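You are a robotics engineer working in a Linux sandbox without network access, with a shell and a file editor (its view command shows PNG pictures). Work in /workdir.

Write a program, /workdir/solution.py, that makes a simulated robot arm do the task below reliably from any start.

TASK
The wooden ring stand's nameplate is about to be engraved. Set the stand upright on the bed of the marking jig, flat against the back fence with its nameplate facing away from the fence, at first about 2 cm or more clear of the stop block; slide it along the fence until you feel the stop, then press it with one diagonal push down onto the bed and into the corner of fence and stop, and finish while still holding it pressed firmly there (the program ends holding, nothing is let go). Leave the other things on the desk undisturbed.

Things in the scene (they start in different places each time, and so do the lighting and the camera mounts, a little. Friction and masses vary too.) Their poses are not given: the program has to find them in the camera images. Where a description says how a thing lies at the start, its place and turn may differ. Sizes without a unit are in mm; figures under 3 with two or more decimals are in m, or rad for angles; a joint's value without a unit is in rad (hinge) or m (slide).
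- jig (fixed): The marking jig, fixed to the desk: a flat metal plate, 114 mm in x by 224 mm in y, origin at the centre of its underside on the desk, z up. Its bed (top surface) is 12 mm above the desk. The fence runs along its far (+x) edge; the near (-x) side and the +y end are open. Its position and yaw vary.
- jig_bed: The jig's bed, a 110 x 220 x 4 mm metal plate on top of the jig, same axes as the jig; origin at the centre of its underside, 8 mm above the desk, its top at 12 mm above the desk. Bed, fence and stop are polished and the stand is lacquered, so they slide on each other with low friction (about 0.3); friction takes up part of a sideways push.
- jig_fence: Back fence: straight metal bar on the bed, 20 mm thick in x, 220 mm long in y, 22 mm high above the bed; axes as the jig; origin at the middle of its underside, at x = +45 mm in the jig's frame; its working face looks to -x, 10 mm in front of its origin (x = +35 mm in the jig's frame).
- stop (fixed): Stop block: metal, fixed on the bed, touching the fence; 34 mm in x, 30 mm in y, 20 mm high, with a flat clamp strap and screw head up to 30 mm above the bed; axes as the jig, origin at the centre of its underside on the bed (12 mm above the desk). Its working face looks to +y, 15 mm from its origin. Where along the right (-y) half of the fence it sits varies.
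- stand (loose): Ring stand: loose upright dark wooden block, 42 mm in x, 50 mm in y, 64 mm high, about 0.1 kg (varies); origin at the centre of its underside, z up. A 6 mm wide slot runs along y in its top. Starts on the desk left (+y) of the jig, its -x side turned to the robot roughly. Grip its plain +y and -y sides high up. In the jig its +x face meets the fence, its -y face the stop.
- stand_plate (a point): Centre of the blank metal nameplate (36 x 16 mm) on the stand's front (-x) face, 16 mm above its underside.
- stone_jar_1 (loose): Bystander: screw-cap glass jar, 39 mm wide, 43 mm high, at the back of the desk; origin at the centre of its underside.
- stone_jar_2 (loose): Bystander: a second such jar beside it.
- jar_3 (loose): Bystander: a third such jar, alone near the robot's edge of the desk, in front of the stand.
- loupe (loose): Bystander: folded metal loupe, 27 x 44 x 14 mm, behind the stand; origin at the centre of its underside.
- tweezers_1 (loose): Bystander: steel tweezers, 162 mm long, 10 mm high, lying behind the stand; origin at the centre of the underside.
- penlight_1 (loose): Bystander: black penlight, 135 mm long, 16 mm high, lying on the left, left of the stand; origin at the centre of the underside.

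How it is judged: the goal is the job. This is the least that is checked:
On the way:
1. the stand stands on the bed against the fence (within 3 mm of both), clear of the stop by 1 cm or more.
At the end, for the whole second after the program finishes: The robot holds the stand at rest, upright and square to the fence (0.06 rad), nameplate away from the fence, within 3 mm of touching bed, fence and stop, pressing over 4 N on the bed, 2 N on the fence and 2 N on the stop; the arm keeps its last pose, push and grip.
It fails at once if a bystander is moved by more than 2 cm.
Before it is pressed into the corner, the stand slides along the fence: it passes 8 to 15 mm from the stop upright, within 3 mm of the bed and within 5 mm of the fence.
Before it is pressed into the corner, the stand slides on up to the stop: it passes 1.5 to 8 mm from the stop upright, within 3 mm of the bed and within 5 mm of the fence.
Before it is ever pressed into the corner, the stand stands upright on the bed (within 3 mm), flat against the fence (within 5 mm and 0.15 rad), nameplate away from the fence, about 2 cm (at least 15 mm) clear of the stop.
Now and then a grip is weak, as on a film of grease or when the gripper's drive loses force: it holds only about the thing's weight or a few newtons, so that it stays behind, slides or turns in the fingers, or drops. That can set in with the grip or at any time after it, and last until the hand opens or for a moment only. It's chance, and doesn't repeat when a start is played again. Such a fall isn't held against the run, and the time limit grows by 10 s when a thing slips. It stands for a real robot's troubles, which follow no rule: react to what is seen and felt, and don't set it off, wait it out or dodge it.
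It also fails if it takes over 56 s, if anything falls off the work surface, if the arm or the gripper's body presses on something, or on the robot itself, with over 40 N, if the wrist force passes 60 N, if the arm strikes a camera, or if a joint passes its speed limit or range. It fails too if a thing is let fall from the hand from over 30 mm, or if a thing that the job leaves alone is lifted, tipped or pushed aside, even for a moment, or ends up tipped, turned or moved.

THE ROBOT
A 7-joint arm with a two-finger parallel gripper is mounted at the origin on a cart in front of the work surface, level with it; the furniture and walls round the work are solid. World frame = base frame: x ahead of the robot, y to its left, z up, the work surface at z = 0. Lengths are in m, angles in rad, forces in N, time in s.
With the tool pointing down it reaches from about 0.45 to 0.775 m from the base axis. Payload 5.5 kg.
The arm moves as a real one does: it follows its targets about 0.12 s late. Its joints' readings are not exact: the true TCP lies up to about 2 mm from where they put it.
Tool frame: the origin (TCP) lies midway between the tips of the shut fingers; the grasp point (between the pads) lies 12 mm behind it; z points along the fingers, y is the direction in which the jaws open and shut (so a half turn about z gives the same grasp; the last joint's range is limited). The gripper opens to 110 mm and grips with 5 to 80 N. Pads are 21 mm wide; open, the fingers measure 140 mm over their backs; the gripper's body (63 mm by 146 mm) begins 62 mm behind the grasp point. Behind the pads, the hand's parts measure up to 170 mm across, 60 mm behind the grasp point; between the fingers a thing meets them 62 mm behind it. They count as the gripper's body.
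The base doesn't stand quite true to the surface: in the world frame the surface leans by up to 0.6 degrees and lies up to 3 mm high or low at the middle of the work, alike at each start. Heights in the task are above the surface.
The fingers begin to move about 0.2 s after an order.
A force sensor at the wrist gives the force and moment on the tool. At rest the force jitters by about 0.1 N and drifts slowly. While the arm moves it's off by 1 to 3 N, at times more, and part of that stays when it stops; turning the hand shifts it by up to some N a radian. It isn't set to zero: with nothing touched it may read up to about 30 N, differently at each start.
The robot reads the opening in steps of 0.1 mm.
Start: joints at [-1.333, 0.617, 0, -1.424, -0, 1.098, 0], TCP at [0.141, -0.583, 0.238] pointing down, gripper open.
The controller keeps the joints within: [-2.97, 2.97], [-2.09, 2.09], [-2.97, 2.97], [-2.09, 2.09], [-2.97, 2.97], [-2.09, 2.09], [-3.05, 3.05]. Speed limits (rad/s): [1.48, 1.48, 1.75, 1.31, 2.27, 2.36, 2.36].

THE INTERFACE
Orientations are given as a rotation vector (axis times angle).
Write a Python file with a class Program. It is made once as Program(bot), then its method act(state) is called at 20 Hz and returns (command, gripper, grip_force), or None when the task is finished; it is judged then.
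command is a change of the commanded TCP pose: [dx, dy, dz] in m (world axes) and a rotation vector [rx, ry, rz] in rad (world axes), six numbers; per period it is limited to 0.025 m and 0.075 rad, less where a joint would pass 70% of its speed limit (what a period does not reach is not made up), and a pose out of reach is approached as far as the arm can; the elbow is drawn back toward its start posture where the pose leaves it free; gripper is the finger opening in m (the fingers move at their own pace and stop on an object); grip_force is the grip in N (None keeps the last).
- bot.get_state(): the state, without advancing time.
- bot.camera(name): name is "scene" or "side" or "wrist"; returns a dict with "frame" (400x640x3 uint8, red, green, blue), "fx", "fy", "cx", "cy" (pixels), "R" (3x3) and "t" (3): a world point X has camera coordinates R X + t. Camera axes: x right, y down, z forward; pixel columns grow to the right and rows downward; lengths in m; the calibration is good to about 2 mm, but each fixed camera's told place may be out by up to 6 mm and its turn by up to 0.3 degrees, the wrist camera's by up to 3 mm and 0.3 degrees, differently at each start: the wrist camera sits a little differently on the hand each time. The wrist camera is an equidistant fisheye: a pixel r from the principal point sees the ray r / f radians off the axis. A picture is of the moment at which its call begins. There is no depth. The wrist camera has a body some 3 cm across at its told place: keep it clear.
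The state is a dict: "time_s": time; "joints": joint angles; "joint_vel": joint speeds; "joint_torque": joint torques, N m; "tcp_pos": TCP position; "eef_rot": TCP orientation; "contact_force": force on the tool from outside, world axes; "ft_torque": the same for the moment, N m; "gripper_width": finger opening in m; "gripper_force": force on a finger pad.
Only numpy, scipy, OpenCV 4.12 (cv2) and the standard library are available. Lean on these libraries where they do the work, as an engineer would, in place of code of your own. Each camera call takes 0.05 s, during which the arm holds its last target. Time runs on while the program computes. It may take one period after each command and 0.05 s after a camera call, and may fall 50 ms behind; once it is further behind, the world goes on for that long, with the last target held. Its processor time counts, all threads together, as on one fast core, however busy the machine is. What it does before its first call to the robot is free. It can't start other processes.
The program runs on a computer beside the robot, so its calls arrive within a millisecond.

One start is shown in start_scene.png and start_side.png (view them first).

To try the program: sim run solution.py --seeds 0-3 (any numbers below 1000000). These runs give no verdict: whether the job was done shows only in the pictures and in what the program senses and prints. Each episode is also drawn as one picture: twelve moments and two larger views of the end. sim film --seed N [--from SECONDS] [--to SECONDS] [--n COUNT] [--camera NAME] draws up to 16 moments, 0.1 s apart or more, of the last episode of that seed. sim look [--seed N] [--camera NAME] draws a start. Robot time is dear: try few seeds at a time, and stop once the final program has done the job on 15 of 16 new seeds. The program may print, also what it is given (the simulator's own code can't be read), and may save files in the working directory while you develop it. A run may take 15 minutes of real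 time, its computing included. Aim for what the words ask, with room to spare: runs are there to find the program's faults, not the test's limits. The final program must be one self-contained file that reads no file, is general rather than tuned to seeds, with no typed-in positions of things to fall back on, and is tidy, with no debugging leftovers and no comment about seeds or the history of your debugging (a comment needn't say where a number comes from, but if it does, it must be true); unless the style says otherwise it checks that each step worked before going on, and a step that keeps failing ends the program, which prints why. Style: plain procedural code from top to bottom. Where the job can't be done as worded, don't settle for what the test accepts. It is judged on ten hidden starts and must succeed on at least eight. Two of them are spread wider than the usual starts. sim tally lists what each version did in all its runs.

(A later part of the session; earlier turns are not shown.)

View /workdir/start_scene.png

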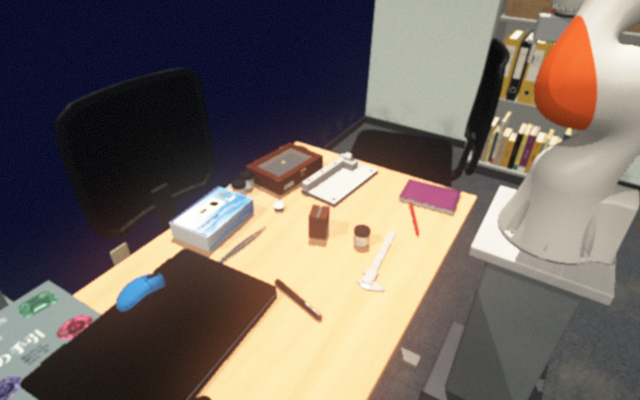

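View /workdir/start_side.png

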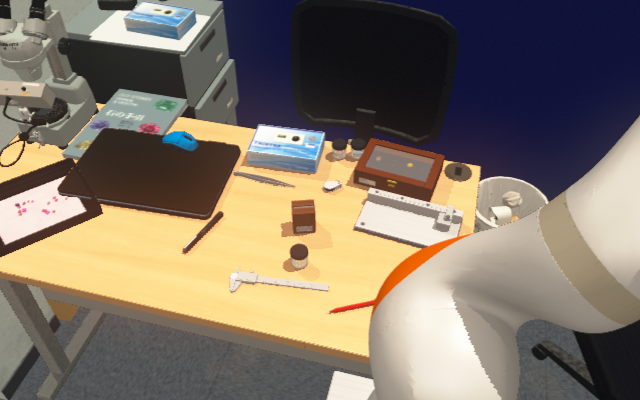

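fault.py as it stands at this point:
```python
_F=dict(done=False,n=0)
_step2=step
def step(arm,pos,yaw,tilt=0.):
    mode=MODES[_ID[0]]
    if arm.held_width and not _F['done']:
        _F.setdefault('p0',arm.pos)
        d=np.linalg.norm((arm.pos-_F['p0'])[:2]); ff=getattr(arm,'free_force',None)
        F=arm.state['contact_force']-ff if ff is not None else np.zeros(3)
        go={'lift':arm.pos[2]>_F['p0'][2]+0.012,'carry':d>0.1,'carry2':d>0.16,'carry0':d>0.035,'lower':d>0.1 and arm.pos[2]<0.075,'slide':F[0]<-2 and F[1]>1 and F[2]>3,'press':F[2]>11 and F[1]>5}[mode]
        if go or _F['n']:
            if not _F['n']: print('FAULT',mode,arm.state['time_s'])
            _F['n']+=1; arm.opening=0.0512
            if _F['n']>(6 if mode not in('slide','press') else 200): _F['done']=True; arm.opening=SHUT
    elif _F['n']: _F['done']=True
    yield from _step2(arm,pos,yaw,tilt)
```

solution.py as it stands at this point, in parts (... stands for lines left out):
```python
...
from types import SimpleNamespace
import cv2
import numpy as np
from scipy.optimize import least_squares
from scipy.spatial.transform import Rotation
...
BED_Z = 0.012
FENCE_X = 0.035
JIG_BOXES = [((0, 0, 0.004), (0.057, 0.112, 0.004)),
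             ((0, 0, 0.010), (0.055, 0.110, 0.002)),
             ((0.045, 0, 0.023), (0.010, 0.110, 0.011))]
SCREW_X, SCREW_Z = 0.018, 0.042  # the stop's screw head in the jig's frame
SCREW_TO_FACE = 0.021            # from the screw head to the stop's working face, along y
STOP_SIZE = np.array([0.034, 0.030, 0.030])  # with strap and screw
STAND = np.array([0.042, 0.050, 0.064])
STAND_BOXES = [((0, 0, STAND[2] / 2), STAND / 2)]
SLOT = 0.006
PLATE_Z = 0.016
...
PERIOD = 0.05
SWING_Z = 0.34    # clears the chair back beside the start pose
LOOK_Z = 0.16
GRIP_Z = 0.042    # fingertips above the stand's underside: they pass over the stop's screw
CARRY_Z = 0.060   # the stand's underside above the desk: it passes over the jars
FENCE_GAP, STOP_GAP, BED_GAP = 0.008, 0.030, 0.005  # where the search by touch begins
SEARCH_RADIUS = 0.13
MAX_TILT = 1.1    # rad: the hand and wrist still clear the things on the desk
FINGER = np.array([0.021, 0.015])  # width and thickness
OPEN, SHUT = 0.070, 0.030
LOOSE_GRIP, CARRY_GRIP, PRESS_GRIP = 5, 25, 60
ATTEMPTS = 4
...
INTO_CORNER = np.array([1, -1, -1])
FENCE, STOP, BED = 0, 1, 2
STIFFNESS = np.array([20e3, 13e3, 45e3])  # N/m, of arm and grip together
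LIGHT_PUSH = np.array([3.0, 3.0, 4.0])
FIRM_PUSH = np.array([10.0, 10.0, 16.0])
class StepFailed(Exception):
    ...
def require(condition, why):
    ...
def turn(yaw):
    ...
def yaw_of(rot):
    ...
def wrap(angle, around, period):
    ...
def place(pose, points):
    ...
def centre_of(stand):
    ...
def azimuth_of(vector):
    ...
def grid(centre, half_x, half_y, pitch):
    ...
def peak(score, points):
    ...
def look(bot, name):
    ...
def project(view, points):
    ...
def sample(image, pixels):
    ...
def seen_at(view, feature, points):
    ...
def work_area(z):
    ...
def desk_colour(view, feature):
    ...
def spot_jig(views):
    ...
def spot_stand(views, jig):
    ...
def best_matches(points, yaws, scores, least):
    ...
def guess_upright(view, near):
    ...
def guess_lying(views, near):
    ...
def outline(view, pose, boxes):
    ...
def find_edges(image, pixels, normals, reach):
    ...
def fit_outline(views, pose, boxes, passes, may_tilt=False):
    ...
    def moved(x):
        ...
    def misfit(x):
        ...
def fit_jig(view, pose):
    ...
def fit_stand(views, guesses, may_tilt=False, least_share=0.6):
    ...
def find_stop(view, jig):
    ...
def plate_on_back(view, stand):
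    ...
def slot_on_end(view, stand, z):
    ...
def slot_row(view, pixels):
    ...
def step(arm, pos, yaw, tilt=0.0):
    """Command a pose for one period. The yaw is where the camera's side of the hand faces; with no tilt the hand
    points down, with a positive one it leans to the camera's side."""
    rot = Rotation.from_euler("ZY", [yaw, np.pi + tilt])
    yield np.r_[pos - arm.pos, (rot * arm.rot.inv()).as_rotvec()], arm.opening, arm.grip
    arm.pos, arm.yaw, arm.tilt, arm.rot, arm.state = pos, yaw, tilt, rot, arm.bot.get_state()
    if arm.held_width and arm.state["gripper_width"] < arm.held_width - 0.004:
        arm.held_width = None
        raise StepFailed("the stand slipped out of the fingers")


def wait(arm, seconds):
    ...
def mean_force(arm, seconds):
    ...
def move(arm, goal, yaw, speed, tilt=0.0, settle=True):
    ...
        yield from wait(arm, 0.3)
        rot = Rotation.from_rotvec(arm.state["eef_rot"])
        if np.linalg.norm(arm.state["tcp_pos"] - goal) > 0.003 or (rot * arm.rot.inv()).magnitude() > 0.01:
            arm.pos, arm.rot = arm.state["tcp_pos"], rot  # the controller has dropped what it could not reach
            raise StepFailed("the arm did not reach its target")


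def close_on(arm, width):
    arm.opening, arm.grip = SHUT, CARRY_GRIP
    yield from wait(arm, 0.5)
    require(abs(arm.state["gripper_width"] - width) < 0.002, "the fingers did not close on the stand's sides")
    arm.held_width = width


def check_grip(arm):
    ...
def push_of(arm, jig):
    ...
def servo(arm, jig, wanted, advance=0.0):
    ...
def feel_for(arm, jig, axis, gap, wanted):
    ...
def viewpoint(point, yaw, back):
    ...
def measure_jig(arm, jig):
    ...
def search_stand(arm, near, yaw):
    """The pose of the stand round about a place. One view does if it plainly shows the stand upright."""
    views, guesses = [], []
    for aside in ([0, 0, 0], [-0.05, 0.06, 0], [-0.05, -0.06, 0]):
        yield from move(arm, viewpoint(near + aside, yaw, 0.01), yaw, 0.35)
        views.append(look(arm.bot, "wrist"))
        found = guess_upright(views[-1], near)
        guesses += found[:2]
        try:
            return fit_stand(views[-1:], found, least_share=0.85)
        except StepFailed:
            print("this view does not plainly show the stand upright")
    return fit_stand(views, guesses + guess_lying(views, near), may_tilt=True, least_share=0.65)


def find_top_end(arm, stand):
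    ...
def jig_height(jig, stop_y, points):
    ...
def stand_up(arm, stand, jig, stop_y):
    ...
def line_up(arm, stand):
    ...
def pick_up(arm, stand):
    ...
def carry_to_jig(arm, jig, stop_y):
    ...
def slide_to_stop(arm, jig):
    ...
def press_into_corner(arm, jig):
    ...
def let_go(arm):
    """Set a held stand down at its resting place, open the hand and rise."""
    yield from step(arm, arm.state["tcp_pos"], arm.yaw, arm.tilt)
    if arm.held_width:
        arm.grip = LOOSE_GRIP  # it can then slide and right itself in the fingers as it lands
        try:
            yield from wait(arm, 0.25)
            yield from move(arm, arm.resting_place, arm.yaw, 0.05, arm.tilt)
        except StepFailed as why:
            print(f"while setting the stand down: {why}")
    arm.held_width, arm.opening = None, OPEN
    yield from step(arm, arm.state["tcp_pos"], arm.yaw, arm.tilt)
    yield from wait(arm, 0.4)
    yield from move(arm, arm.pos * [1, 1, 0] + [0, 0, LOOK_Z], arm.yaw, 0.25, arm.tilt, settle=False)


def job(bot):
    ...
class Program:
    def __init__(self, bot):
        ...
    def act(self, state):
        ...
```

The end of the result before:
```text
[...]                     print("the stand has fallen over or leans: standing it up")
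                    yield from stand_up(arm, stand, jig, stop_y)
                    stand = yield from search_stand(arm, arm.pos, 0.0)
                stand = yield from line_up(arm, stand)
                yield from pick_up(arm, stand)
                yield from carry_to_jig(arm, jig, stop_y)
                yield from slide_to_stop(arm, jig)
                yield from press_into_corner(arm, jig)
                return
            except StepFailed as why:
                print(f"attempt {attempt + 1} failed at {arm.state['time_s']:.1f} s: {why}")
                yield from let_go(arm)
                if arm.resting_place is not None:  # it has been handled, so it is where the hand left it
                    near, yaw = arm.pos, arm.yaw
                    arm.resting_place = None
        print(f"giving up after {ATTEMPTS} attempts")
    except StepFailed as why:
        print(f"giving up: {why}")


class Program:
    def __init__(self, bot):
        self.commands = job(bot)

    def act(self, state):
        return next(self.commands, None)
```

```bash
cd /workdir; python3 - <<'E'
s=open('solution.py').read()
a='''        arm.grip = LOOSE_GRIP  # it can then slide and right itself in the fingers as it lands
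        try:
'''
assert a in s
s=s.replace(a,'''        try:
            just_above = arm.resting_place + [0, 0, 0.025]  # more than it can have slid down and still be held
            if arm.pos[2] > just_above[2]:
                yield from move(arm, just_above, arm.yaw, 0.1, arm.tilt, settle=False)
            arm.grip = LOOSE_GRIP  # it can then slide and right itself in the fingers as it lands
''')
open('solution.py','w').write(s)
E
cat solution.py hook.py > dev.py; sim run dev.py --seeds 111,122,117,116 | grep -v "rows" | grep -v " 0\.[0-5][0-9]*$"
```

```text
seed 111: ran (25.95 s, 0.15 s of it while the program computed)
  peaks (forces smoothed over 0.04 s; joint_speed as a share of its limit): {'wrist_N': 20.93, 'joint_speed': 0.61}
  printed:
    id 126293
    fit [458.   75.8  -3.7] 0.082 [0. 0. 1.] 1.0
    fit [563.4 261.4  -6.1] -0.219 [0. 0. 1.] 1.0
    fit [563.1 261.3  -5. ] -0.219 [0. 0. 1.] 1.0
    felt 2 t 15.8 [ 0.  -0.  -6.5] [ 0.7 -0.2  4.1]
    felt 0 t 18.1 [ 6.9  0.  -0. ] [2.7 0.1 4.4]
    felt 1 t 22.5 [ -0.1 -30.4  -0.2] [3.  2.9 4.1]
    holding: 9.7 N toward the fence, 10.0 N toward the stop, 16.1 N down
seed 122: ran (26.25 s, 0.2 s of it while the program computed)
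  peaks (forces smoothed over 0.04 s; joint_speed as a share of its limit): {'wrist_N': 20.61, 'joint_speed': 0.68}
  printed:
    id 142020
    fit [499.4  78.5  -5.9] -0.149 [0. 0. 1.] 0.98
    fit [609.3 312.6  -9. ] 0.298 [0. 0. 1.] 1.0
    fit [609.6 311.5  -7. ] 0.304 [0. 0. 1.] 1.0
    felt 2 t 16.2 [ 0.  -0.  -6.5] [ 0.8 -0.2  4.3]
    felt 0 t 18.5 [ 6.8 -0.  -0. ] [ 2.7 -0.1  4.6]
    felt 1 t 22.8 [  0.  -30.4  -0.1] [3.  3.1 4. ]
    holding: 10.0 N toward the fence, 9.8 N toward the stop, 16.2 N down
seed 117: ran (26.87 s, 0.17 s of it while the program computed)
  peaks (forces smoothed over 0.04 s; joint_speed as a share of its limit): {'wrist_N': 20.9, 'joint_speed': 0.47}
  printed:
    id 117720
    fit [477.2 134.7  -6.4] -0.072 [0. 0. 1.] 0.98
    fit [348.2 395.7  -7.3] -0.366 [0. 0. 1.] 1.0
    fit [347.9 395.6  -6. ] -0.365 [0. 0. 1.] 1.0
    felt 2 t 16.9 [ 0.   0.  -6.8] [ 0.7 -0.5  4.1]
    felt 0 t 19.2 [ 6.9  0.1 -0. ] [2.9 0.8 4.4]
    felt 1 t 23.4 [ -0.  -29.6  -0.1] [3.2 3.1 3.8]
    holding: 10.1 N toward the fence, 10.6 N toward the stop, 16.1 N down
seed 116: ran (26.33 s, 0.18 s of it while the program computed)
  peaks (forces smoothed over 0.04 s; joint_speed as a share of its limit): {'wrist_N': 20.7, 'joint_speed': 0.55}
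  printed:
    id 109497
    fit [471.7  89.7  -5. ] 0.221 [0. 0. 1.] 1.0
    fit [354.7 301.1  -5.2] -0.012 [0. 0. 1.] 1.0
    fit [354.3 301.2  -4.3] -0.012 [0. 0. 1.] 1.0
    felt 2 t 15.8 [-0.  -0.  -6.1] [ 1.1 -0.3  4.3]
    felt 0 t 18.1 [ 6.8  0.  -0. ] [ 2.7 -0.2  4.3]
    felt 1 t 22.9 [  0.1 -32.1  -0.2] [2.9 3.1 4.1]
    holding: 9.7 N toward the fence, 10.0 N toward the stop, 16.3 N down
seed 111 drawn, picture: /workdir/pics/film_62_111.png
seed 116 drawn, picture: /workdir/pics/film_62_116.png
seed 117 drawn, picture: /workdir/pics/film_62_117.png
seed 122 drawn, picture: /workdir/pics/film_62_122.png
4 run
```

```bash
cd /workdir; python3 - <<'E'
import pickle,numpy as np
lim=np.array([1.48, 1.48, 1.75, 1.31, 2.27, 2.36, 2.36])
for i in (142020,126293,109497):
    ID,L,P=pickle.load(open(f'data/r_{i}.pkl','rb'))
    v=np.array([np.abs(s['joint_vel'])/lim for p,s,f in L]);m=v.max(1)
    print([(round(L[k][1]['time_s'],1),int(v[k].argmax()+1),round(float(m[k]),2)) for k in range(1,len(m)-1) if m[k]>0.45 and m[k]>=m[max(k-5,0):k+5].max()], np.abs([s['joints'] for p,s,f in L]).max(0).round(2))
s=open('solution.py').read()
i=s.index('def move(');j=s.index('def close_on')
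s=s[:i]+'''def glide(arm, goal, yaw, speed, tilt=0.0):
    """Command a smooth move, on an arc about the base, at no more than the given speed. Fails on a knock."""
    start, end = (np.array([np.hypot(p[0], p[1]), azimuth_of(p), p[2], *angles])
                  for p, *angles in ((arm.pos, arm.yaw, arm.tilt), (goal, yaw, tilt)))
    length = np.linalg.norm((end - start)[:3] * [1.3, max(start[0], end[0]), 1])  # reaching out is hard on the elbow
    seconds = 1.5 * max(length / speed, abs(yaw - arm.yaw) / 1.1, abs(tilt - arm.tilt) / 0.7)
    count = int(max(seconds, 0.4) / PERIOD)
    free_force = arm.state["contact_force"]
    for s in np.arange(1, count + 1) / count:
        radius, azimuth, z, *angles = start + (end - start) * s * s * (3 - 2 * s)
        yield from step(arm, np.array([radius * np.cos(azimuth), radius * np.sin(azimuth), z]), *angles)
        require(np.linalg.norm(arm.state["contact_force"] - free_force) < 25, "the hand ran into something")


def move(arm, goal, yaw, speed, tilt=0.0):
    """Glide to a pose and come to rest there. What the controller dropped on the way is made up."""
    for _ in range(3):
        yield from glide(arm, goal, yaw, speed, tilt)
        yield from wait(arm, 0.3)
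        rot = Rotation.from_rotvec(arm.state["eef_rot"])
        if np.linalg.norm(arm.state["tcp_pos"] - goal) < 0.002 and (rot * arm.rot.inv()).magnitude() < 0.005:
            return
        arm.pos, arm.rot = arm.state["tcp_pos"], rot
    raise StepFailed("the arm did not reach its target")


'''+s[j:]
import re
s=re.sub(r'yield from move\((.*), settle=False\)',r'yield from glide(\1)',s)
s=s.replace("yaw, 0.01), yaw, 0.35)","yaw, 0.01), yaw, 0.3)")
open('solution.py','w').write(s)
E
grep -n "glide\|settle" solution.py; awk 'length>120' solution.py
```

```text
[(5.7, 4, 0.68), (10.7, 4, 0.55)] [1.33 1.07 0.35 1.84 0.16 1.32 0.54]
[(5.5, 4, 0.61), (10.3, 4, 0.51)] [1.33 0.95 0.4  1.93 0.17 1.32 0.69]
[(5.5, 1, 0.55)] [1.33 0.74 0.41 1.94 0.17 1.32 0.82]
371:def glide(arm, goal, yaw, speed, tilt=0.0):
388:        yield from glide(arm, goal, yaw, speed, tilt)
531:    yield from glide(arm, grasp * [1, 1, 0] + [0, 0, spot[2]] + above, yaw, 0.15, tilt)
534:    yield from glide(arm, spot + above, yaw, 0.25)
565:    yield from glide(arm, arm.pos * [1, 1, 0] + [0, 0, CARRY_Z + GRIP_Z], yaw, 0.15)
611:                yield from glide(arm, just_above, arm.yaw, 0.1, arm.tilt)
620:    yield from glide(arm, arm.pos * [1, 1, 0] + [0, 0, LOOK_Z], arm.yaw, 0.25, arm.tilt)
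632:        yield from glide(arm, arm.pos * [1, 1, 0] + [0, 0, SWING_Z], arm.yaw, 0.3)
633:        yield from glide(arm, viewpoint(jig[0], 0, 0) * [1, 1, 0] + [0, 0, SWING_Z], yaw_of(jig[1]), 0.45)
    slot, left, right = (np.median(seen_at(view, "redness", place(stand, strip + [x, 0, 0]))) for x in (0, -0.012, 0.012))
```

```bash
cd /workdir; python3 - <<'E'
s=open('solution.py').read()
a='''    slot, left, right = (np.median(seen_at(view, "redness", place(stand, strip + [x, 0, 0]))) for x in (0, -0.012, 0.012))
'''
s=s.replace(a,'''    slot, left, right = (np.median(seen_at(view, "redness", place(stand, strip + [x, 0, 0])))
                         for x in (0, -0.012, 0.012))
''')
open('solution.py','w').write(s)
E
sed -i "s/'press':F/'nudge':d>0.1,'press':F/; s/if _F\['n'\]>(6 if mode not in('slide','press') else 200)/if _F['n']>{'slide':200,'press':200,'nudge':0}.get(mode,6)/" fault.py
(cat solution.py hook.py; echo "MODES={120378:'nudge',143832:'carry',134297:'carry0',112360:'carry2'}"; cat fault.py) > devf.py; sim run devf.py --seeds 4,6,7 | grep -v "rows" | grep -v " 0\.[0-5][0-9]*$"
```

```text
seed 4: ran (25.99 s, 0.19 s of it while the program computed)
  peaks (forces smoothed over 0.04 s; joint_speed as a share of its limit): {'wrist_N': 20.93, 'joint_speed': 0.39}
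  printed:
    id 120378
    fit [495.   76.7  -6.7] -0.002 [0. 0. 1.] 0.98
    fit [496.9 277.4  -8.3] 0.388 [0. 0. 1.] 1.0
    fit [497.  276.9  -6.8] 0.39 [0. 0. 1.] 1.0
    FAULT nudge 10.5917
    felt 2 t 15.6 [ 0.  -0.  -6.1] [ 0.7 -0.4  4.4]
    felt 0 t 18.1 [ 7.5  0.  -0.1] [2.9 0.3 4.4]
    felt 1 t 22.5 [ -0.1 -30.3  -0.2] [3.1 3.2 3.9]
    holding: 10.0 N toward the fence, 10.4 N toward the stop, 16.2 N down
seed 6: ran (56.39 s, 1.19 s of it while the program computed)
  peaks (forces smoothed over 0.04 s; joint_speed as a share of its limit): {'wrist_N': 20.61, 'joint_speed': 0.7}
  printed:
    id 134297
    fit [513.1  68.1  -2.3] -0.062 [0. 0. 1.] 1.0
    fit [477.  284.5  -4. ] 0.271 [0. 0. 1.] 1.0
    fit [477.5 284.   -2.4] 0.269 [0. 0. 1.] 0.97
    FAULT carry0 10.2333
    attempt 1 failed at 10.8 s: the stand slipped out of the fingers
    this view does not plainly show the stand upright
    this view does not plainly show the stand upright
    this view does not plainly show the stand upright
    fit [505.2 277.    1.8] -2.151 [ 0.08 -0.99  0.13] 0.62
    fit [511.5 269.7  24.8] 0.046 [ 0.05 -1.   -0.03] 0.97
    the stand has fallen over or leans: standing it up
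    fit [510.7 269.9  24.1] 0.048 [ 0.05 -1.   -0.03] 0.99
    attempt 2 failed at 34.4 s: the arm did not reach its target
    fit [498.5 110.4   6.8] -0.058 [0. 0. 1.] 1.0
    fit [498.3 110.1   8.1] -0.053 [0. 0. 1.] 0.99
    felt 2 t 46.2 [ 0.   0.  -6.7] [ 0.8 -0.4  4.1]
    felt 0 t 48.7 [ 7.2  0.  -0. ] [2.8 0.1 4.4]
    felt 1 t 52.9 [ -0.1 -29.6  -0.1] [3.2 3.2 3.9]
    holding: 10.0 N toward the fence, 10.2 N toward the stop, 15.9 N down
seed 7: ran (50.88 s, 1.18 s of it while the program computed)
  peaks (forces smoothed over 0.04 s; joint_speed as a share of its limit): {'wrist_N': 21.25, 'joint_speed': 0.7}
  printed:
    id 112360
    fit [511.3 132.1  -3.3] -0.136 [0. 0. 1.] 0.98
    fit [510.3 438.   -5.2] -0.026 [0. 0. 1.] 1.0
    fit [510.7 438.   -3.5] -0.025 [0. 0. 1.] 1.0
    FAULT carry2 11.6917
    attempt 1 failed at 12.2 s: the stand slipped out of the fingers
    this view does not plainly show the stand upright
    this view does not plainly show the stand upright
    this view does not plainly show the stand upright
    fit [523.2 192.5  37.5] 1.917 [-0.09 -1.   -0.01] 0.65
    fit [526.8 192.1  33.6] -0.09 [-0.09 -1.   -0.01] 0.96
    the stand has fallen over or leans: standing it up
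    fit [527.2 192.8  32.7] -0.075 [-0.08 -1.   -0.01] 0.91
    fit [502.1 187.3   5.8] -0.128 [0. 0. 1.] 1.0
    fit [502.4 187.3   7.2] -0.121 [0. 0. 1.] 1.0
    felt 2 t 40.2 [ 0.   0.  -6.7] [ 0.8 -0.6  4.2]
    felt 0 t 42.7 [ 7.7  0.1 -0.1] [2.8 0.7 4.2]
    felt 1 t 47.4 [ -0.1 -31.3  -0.1] [3.2 3.  3.6]
    holding: 10.4 N toward the fence, 10.6 N toward the stop, 15.5 N down
seed 4 drawn, picture: /workdir/pics/film_65_4.png
seed 6 drawn, picture: /workdir/pics/film_65_6.png
seed 7 drawn, picture: /workdir/pics/film_65_7.png
3 run
```

```bash
cd /workdir; python3 - <<'E'
s=open('solution.py').read()
def sub(a,b):
    global s
    assert a in s,a
    s=s.replace(a,b)
sub('''    rot = Rotation.from_euler("ZY", [yaw, np.pi + tilt])
    yield np.r_[pos - arm.pos, (rot * arm.rot.inv()).as_rotvec()], arm.opening, arm.grip
    arm.pos, arm.yaw, arm.tilt, arm.rot, arm.state = pos, yaw, tilt, rot, arm.bot.get_state()
''','''    spin = (Rotation.from_euler("ZY", [yaw, np.pi + tilt]) * arm.rot.inv()).as_rotvec()
    spin /= max(np.linalg.norm(spin) / MAX_SPIN, 1)
    yield np.r_[pos - arm.pos, spin], arm.opening, arm.grip
    arm.pos, arm.yaw, arm.tilt, arm.rot = pos, yaw, tilt, Rotation.from_rotvec(spin) * arm.rot
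    arm.state = arm.bot.get_state()
''')
sub("max(length / speed, abs(yaw - arm.yaw) / 1.1, abs(tilt - arm.tilt) / 0.7)","max(length / speed, np.hypot((yaw - arm.yaw) / 1.1, (tilt - arm.tilt) / 0.7))")
sub("FINGER = ","MAX_SPIN = 0.06   # rad per period\nFINGER = ")
open('solution.py','w').write(s)
E
(cat solution.py hook.py; echo "MODES={120378:'nudge',143832:'carry',134297:'carry0',112360:'carry2'}"; cat fault.py) > devf.py; sim run devf.py --seeds 6 | grep -v "rows" | grep -v " 0\.[0-5][0-9]*$"
```

```text
seed 6: ran (53.44 s, 1.24 s of it while the program computed)
  peaks (forces smoothed over 0.04 s; joint_speed as a share of its limit): {'wrist_N': 20.82, 'joint_speed': 0.7}
  printed:
    id 134297
    fit [513.1  68.1  -2.3] -0.062 [0. 0. 1.] 1.0
    fit [477.  284.5  -4. ] 0.271 [0. 0. 1.] 1.0
    fit [477.5 284.   -2.4] 0.27 [0. 0. 1.] 0.97
    FAULT carry0 10.2417
    attempt 1 failed at 10.8 s: the stand slipped out of the fingers
    this view does not plainly show the stand upright
    this view does not plainly show the stand upright
    this view does not plainly show the stand upright
    fit [509.7 267.9  24.9] 0.029 [ 0.03 -1.   -0.03] 0.98
    the stand has fallen over or leans: standing it up
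    fit [508.7 268.4  23.7] 0.031 [ 0.03 -1.   -0.03] 0.97
    fit [498.2 110.1   6.3] -0.054 [0. 0. 1.] 1.0
    fit [498.3 109.8   8. ] -0.054 [0. 0. 1.] 1.0
    felt 2 t 43.4 [ 0.1  0.  -6.8] [ 0.6 -0.3  4.2]
    felt 0 t 45.9 [ 7.2  0.  -0. ] [2.7 0.5 4.4]
    felt 1 t 50.0 [ -0.  -29.6  -0.1] [3.1 3.2 3.9]
    holding: 10.0 N toward the fence, 10.0 N toward the stop, 16.3 N down
seed 6 drawn, picture: /workdir/pics/film_66_6.png
1 run
```

```bash
cd /workdir; python3 -m pyflakes solution.py 2>/dev/null; sim run solution.py --seeds 2000-2007
```

```text
seed 2000: ran (26.83 s, 0.18 s of it while the program computed)
  peaks (forces smoothed over 0.04 s; joint_speed as a share of its limit): {'wrist_N': 21.0, 'joint_speed': 0.38}
  printed:
    this view does not plainly show the stand upright
    holding: 10.0 N toward the fence, 10.7 N toward the stop, 16.2 N down
seed 2001: ran (26.65 s, 0.1 s of it while the program computed)
  peaks (forces smoothed over 0.04 s; joint_speed as a share of its limit): {'wrist_N': 20.95, 'joint_speed': 0.47}
  printed:
    holding: 10.0 N toward the fence, 10.4 N toward the stop, 15.9 N down
seed 2002: ran (27.41 s, 0.11 s of it while the program computed)
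  peaks (forces smoothed over 0.04 s; joint_speed as a share of its limit): {'wrist_N': 21.04, 'joint_speed': 0.43}
  printed:
    holding: 10.4 N toward the fence, 10.4 N toward the stop, 15.6 N down
seed 2003: ran (27.45 s, 0.1 s of it while the program computed)
  peaks (forces smoothed over 0.04 s; joint_speed as a share of its limit): {'wrist_N': 20.78, 'joint_speed': 0.62}
  printed:
    holding: 9.6 N toward the fence, 10.0 N toward the stop, 16.1 N down
seed 2004: ran (26.64 s, 0.09 s of it while the program computed)
  peaks (forces smoothed over 0.04 s; joint_speed as a share of its limit): {'wrist_N': 21.14, 'joint_speed': 0.63}
  printed:
    holding: 10.0 N toward the fence, 10.2 N toward the stop, 16.2 N down
seed 2005: ran (25.49 s, 0.09 s of it while the program computed)
  peaks (forces smoothed over 0.04 s; joint_speed as a share of its limit): {'wrist_N': 21.01, 'joint_speed': 0.42}
  printed:
    holding: 10.3 N toward the fence, 10.5 N toward the stop, 15.7 N down
seed 2006: ran (34.26 s, 0.16 s of it while the program computed)
  peaks (forces smoothed over 0.04 s; joint_speed as a share of its limit): {'wrist_N': 20.81, 'joint_speed': 0.44}
  printed:
    attempt 1 failed at 10.6 s: the grip has lost its force
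    holding: 10.2 N toward the fence, 10.3 N toward the stop, 15.9 N down
seed 2007: ran (25.43 s, 0.18 s of it while the program computed)
  peaks (forces smoothed over 0.04 s; joint_speed as a share of its limit): {'wrist_N': 21.07, 'joint_speed': 0.44}
  printed:
    holding: 10.0 N toward the fence, 10.8 N toward the stop, 16.0 N down
seed 2000 drawn, picture: /workdir/pics/film_74_2000.png
seed 2001 drawn, picture: /workdir/pics/film_74_2001.png
seed 2002 drawn, picture: /workdir/pics/film_74_2002.png
seed 2003 drawn, picture: /workdir/pics/film_74_2003.png
seed 2004 drawn, picture: /workdir/pics/film_74_2004.png
seed 2005 drawn, picture: /workdir/pics/film_74_2005.png
seed 2006 drawn, picture: /workdir/pics/film_74_2006.png
seed 2007 drawn, picture: /workdir/pics/film_74_2007.png
8 run
```

```bash
cd /workdir; sim run solution.py --seeds 2008-2015; python3 - <<'E'
import cv2,glob,numpy as np
I=[]
for s in range(2000,2016):
    im=cv2.imread(glob.glob(f'pics/film_*_{s}.png')[0])[675:1025,60:540].copy();cv2.putText(im,str(s),(5,340),0,.7,(0,255,0),2);I.append(im)
cv2.imwrite('m.png',np.vstack([np.hstack(I[k:k+4]) for k in range(0,16,4)]))
E
```

View /workdir/m.png

```text
seed 2008: ran (26.76 s, 0.11 s of it while the program computed)
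  peaks (forces smoothed over 0.04 s; joint_speed as a share of its limit): {'wrist_N': 20.67, 'joint_speed': 0.56}
  printed:
    holding: 10.5 N toward the fence, 10.4 N toward the stop, 15.4 N down
seed 2009: ran (27.95 s, 0.1 s of it while the program computed)
  peaks (forces smoothed over 0.04 s; joint_speed as a share of its limit): {'wrist_N': 20.98, 'joint_speed': 0.5}
  printed:
    holding: 10.2 N toward the fence, 10.1 N toward the stop, 15.9 N down
seed 2010: ran (28.25 s, 0.2 s of it while the program computed)
  peaks (forces smoothed over 0.04 s; joint_speed as a share of its limit): {'wrist_N': 20.85, 'joint_speed': 0.43}
  printed:
    this view does not plainly show the stand upright
    holding: 10.4 N toward the fence, 10.4 N toward the stop, 15.6 N down
seed 2011: ran (27.83 s, 0.08 s of it while the program computed)
  peaks (forces smoothed over 0.04 s; joint_speed as a share of its limit): {'wrist_N': 20.78, 'joint_speed': 0.43}
  printed:
    holding: 9.9 N toward the fence, 9.9 N toward the stop, 16.1 N down
seed 2012: ran (49.97 s, 0.37 s of it while the program computed)
  peaks (forces smoothed over 0.04 s; joint_speed as a share of its limit): {'wrist_N': 21.06, 'joint_speed': 0.41}
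  printed:
    attempt 1 failed at 21.5 s: the stand has shifted in the fingers
    attempt 2 failed at 27.9 s: the grip has lost its force
    holding: 10.2 N toward the fence, 10.3 N toward the stop, 15.9 N down
seed 2013: ran (25.92 s, 0.12 s of it while the program computed)
  peaks (forces smoothed over 0.04 s; joint_speed as a share of its limit): {'wrist_N': 20.95, 'joint_speed': 0.48}
  printed:
    holding: 10.3 N toward the fence, 10.6 N toward the stop, 16.0 N down
seed 2014: ran (32.35 s, 0.2 s of it while the program computed)
  peaks (forces smoothed over 0.04 s; joint_speed as a share of its limit): {'wrist_N': 20.47, 'joint_speed': 0.41}
  printed:
    attempt 1 failed at 9.7 s: the grip has lost its force
    holding: 9.9 N toward the fence, 10.0 N toward the stop, 16.0 N down
seed 2015: ran (27.0 s, 0.1 s of it while the program computed)
  peaks (forces smoothed over 0.04 s; joint_speed as a share of its limit): {'wrist_N': 20.64, 'joint_speed': 0.4}
  printed:
    holding: 9.8 N toward the fence, 10.7 N toward the stop, 16.0 N down
seed 2008 drawn, picture: /workdir/pics/film_82_2008.png
seed 2009 drawn, picture: /workdir/pics/film_82_2009.png
seed 2010 drawn, picture: /workdir/pics/film_82_2010.png
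seed 2011 drawn, picture: /workdir/pics/film_82_2011.png
seed 2012 drawn, picture: /workdir/pics/film_82_2012.png
seed 2013 drawn, picture: /workdir/pics/film_82_2013.png
seed 2014 drawn, picture: /workdir/pics/film_82_2014.png
seed 2015 drawn, picture: /workdir/pics/film_82_2015.png
8 run
```

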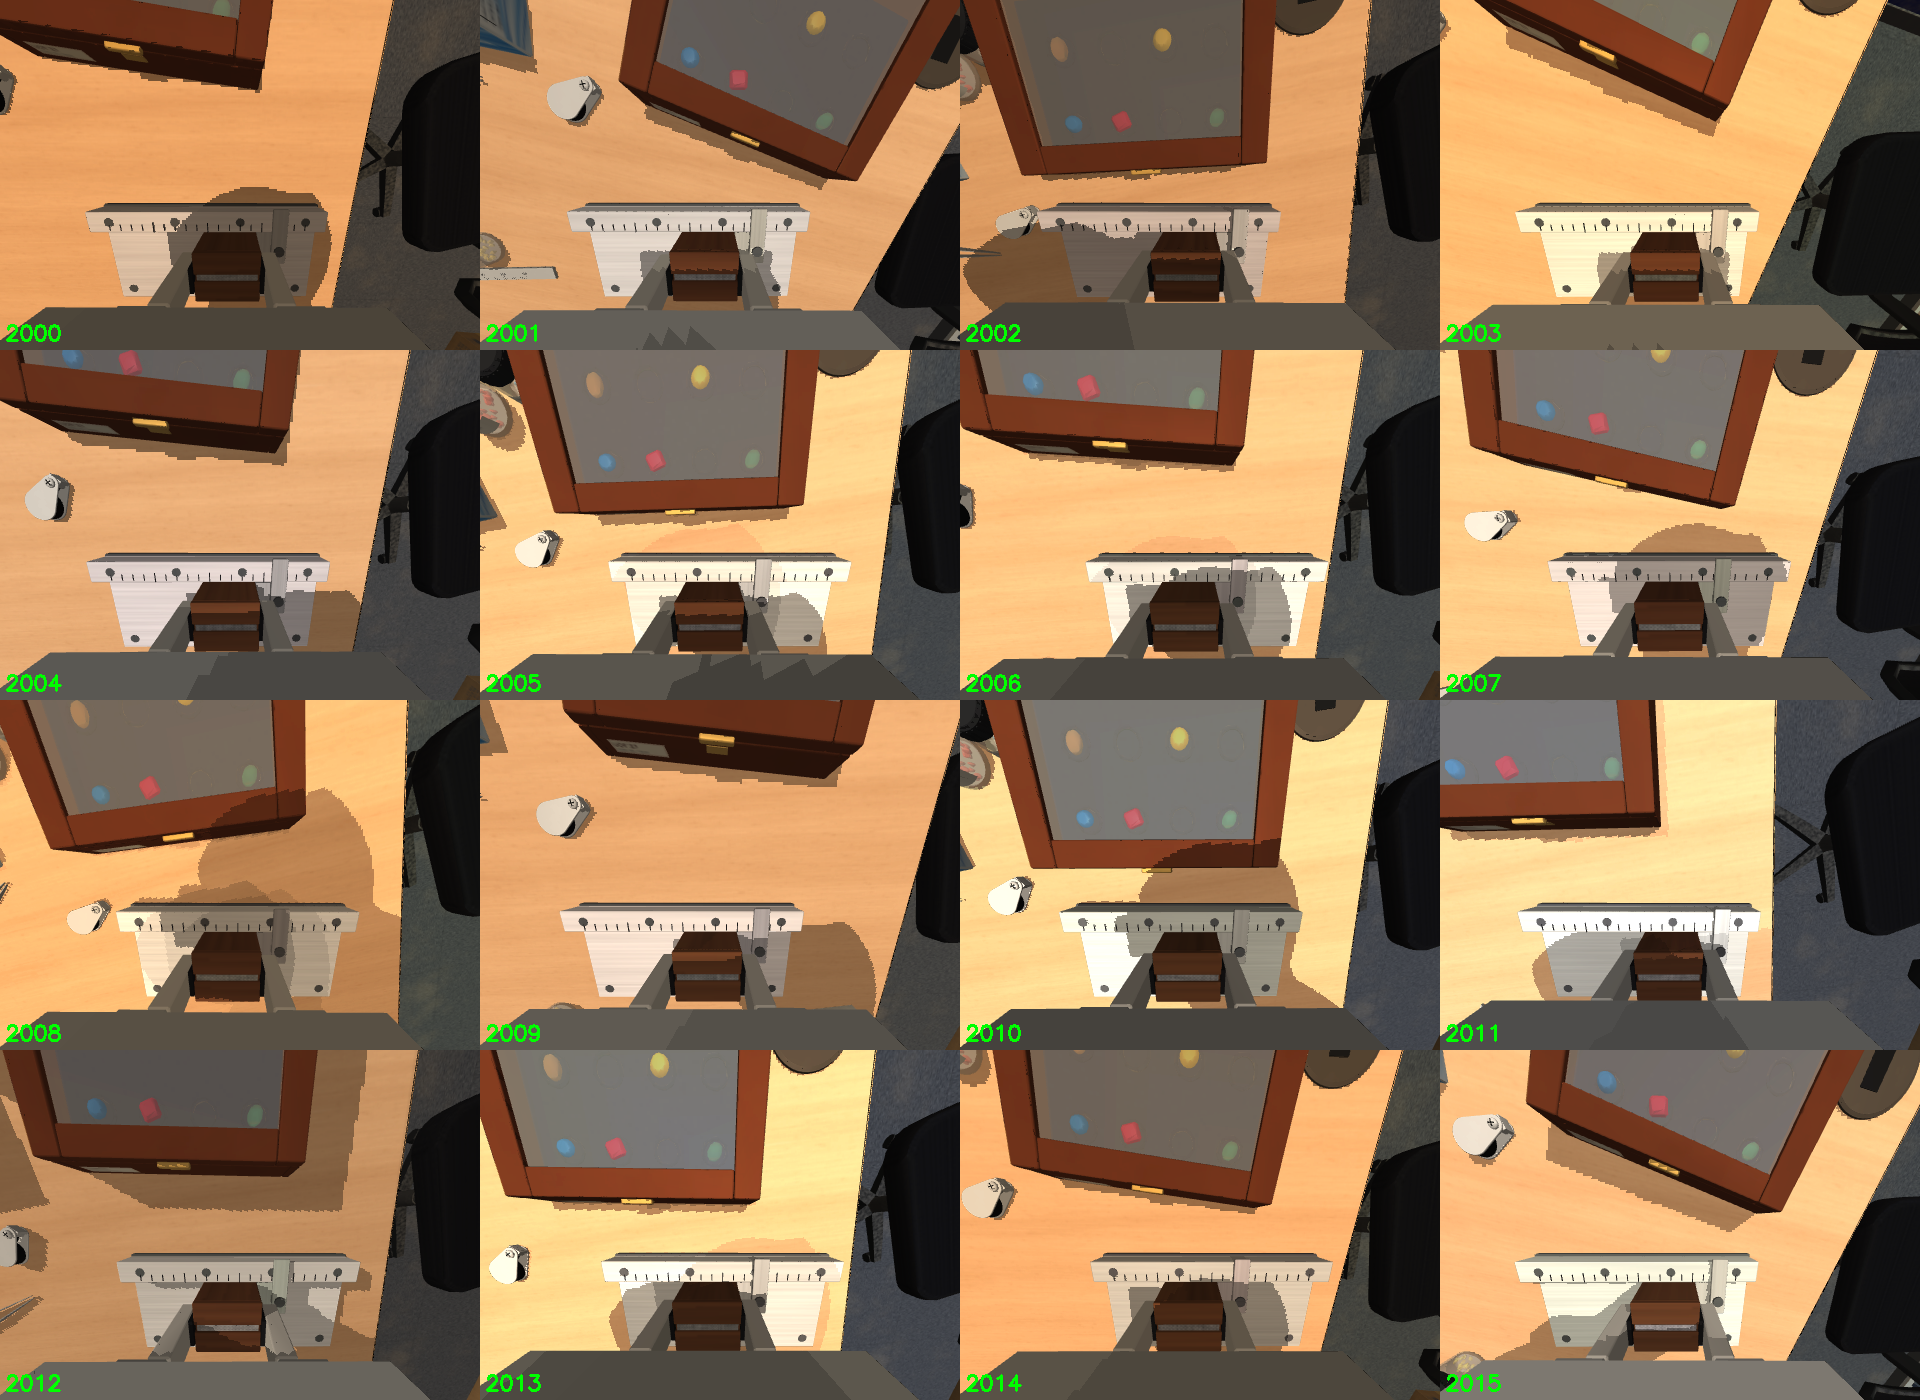

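```bash
cd /workdir; python3 - <<'E'
import cv2,glob,numpy as np
I=[]
for s in range(2000,2016):
    im=cv2.imread(glob.glob(f'pics/film_*_{s}.png')[0]);a=im[:225,:300];b=im[450:675,900:]
    g=[cv2.cvtColor(x,6) for x in (a,b)]
    I.append(cv2.resize(np.dstack([g[0],g[0],g[1]])[50:210,40:260],None,fx=2,fy=2,interpolation=cv2.INTER_CUBIC))
cv2.imwrite('m.png',np.vstack([np.hstack(I[k:k+4]) for k in range(0,16,4)]))
E
sim tally solution.py | tail -25; grep -n "seed\|debug\|open(" solution.py; mkdir -p dev; mv p?.py t*.py v1.py bak.py vis.py util.py hook.py fault.py dev.py devf.py show.py dev/
```

View /workdir/m.png

```text
versions 1-2: 8 runs
version 3, p2.py: 1 runs, on seeds 1; peak wrist force 63 N, highest fall 0 mm, largest shift of a thing to be left alone 0 mm
version 4, p2.py: 1 runs, on seeds 1; peak wrist force 36 N, highest fall 0 mm, largest shift of a thing to be left alone 0 mm
version 5, dev.py: 4 runs, on seeds 0-3; peak wrist force 22 N, highest fall 0 mm, largest shift of a thing to be left alone 0 mm
version 6, dev.py: 6 runs, on seeds 4-9; peak wrist force 21 N, highest fall 0 mm, largest shift of a thing to be left alone 0 mm
version 7, devf.py: 6 runs, on seeds 4-9; peak wrist force 21 N, highest fall 49 mm, largest shift of a thing to be left alone 0 mm
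version 8, devf.py: 4 runs, on seeds 4-7; peak wrist force 54 N, highest fall 37 mm, largest shift of a thing to be left alone 0 mm
version 9, devf.py: 4 runs, on seeds 5-6,8-9; peak wrist force 21 N, highest fall 43 mm, largest shift of a thing to be left alone 0 mm
version 10, p3.py: 24 runs, on seeds 100-123; peak wrist force 0 N, highest fall 0 mm, largest shift of a thing to be left alone 0 mm
version 11, dev.py: 4 runs, on seeds 111,116-117,122; peak wrist force 21 N, highest fall 0 mm, largest shift of a thing to be left alone 0 mm
version 12, devf.py: 3 runs, on seeds 4,6-7; peak wrist force 21 N, highest fall 41 mm, largest shift of a thing to be left alone 0 mm
version 13, devf.py: 1 runs, on seeds 6; peak wrist force 21 N, highest fall 37 mm, largest shift of a thing to be left alone 0 mm
version 14, solution.py as it stands: 16 runs, on seeds 2000-2015; peak wrist force 21 N, highest fall 0 mm, largest shift of a thing to be left alone 0 mm
```

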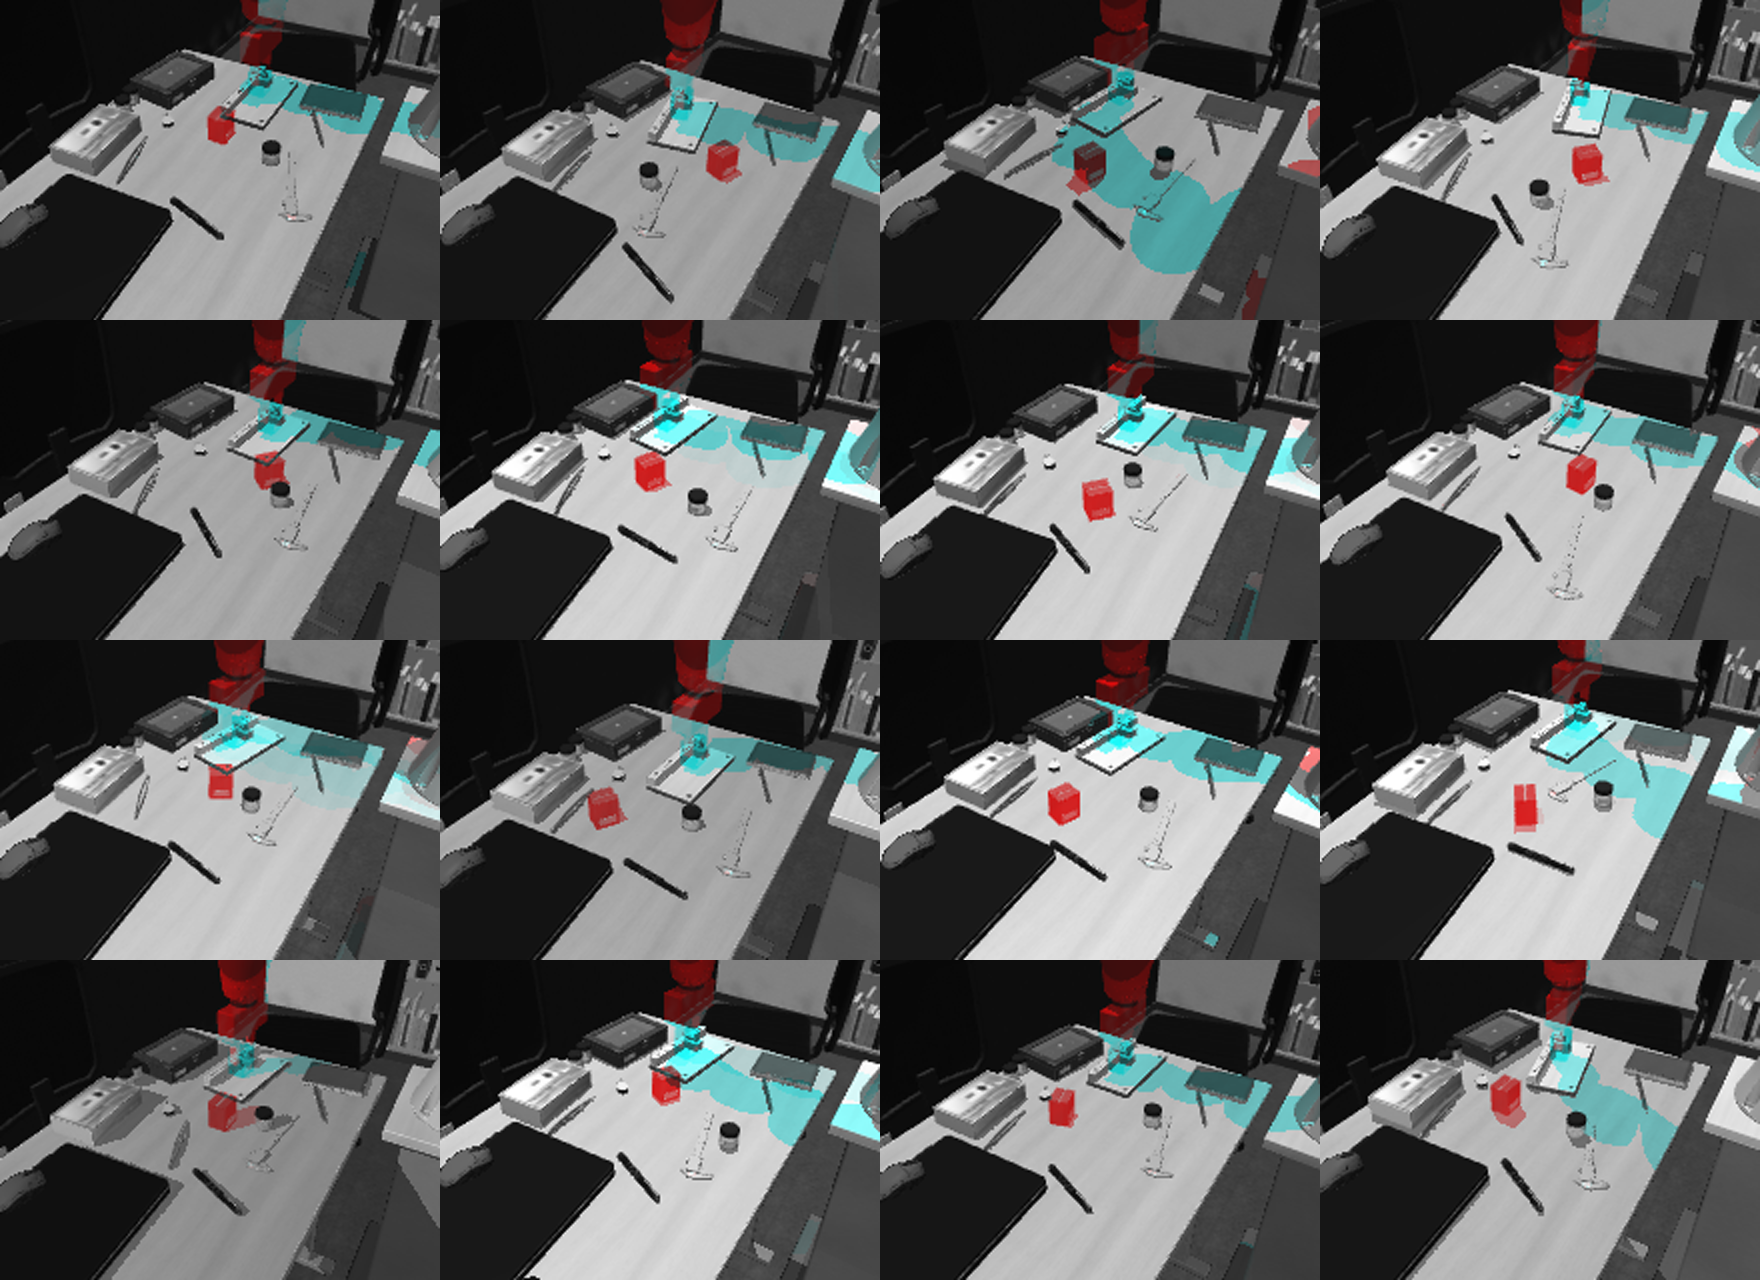

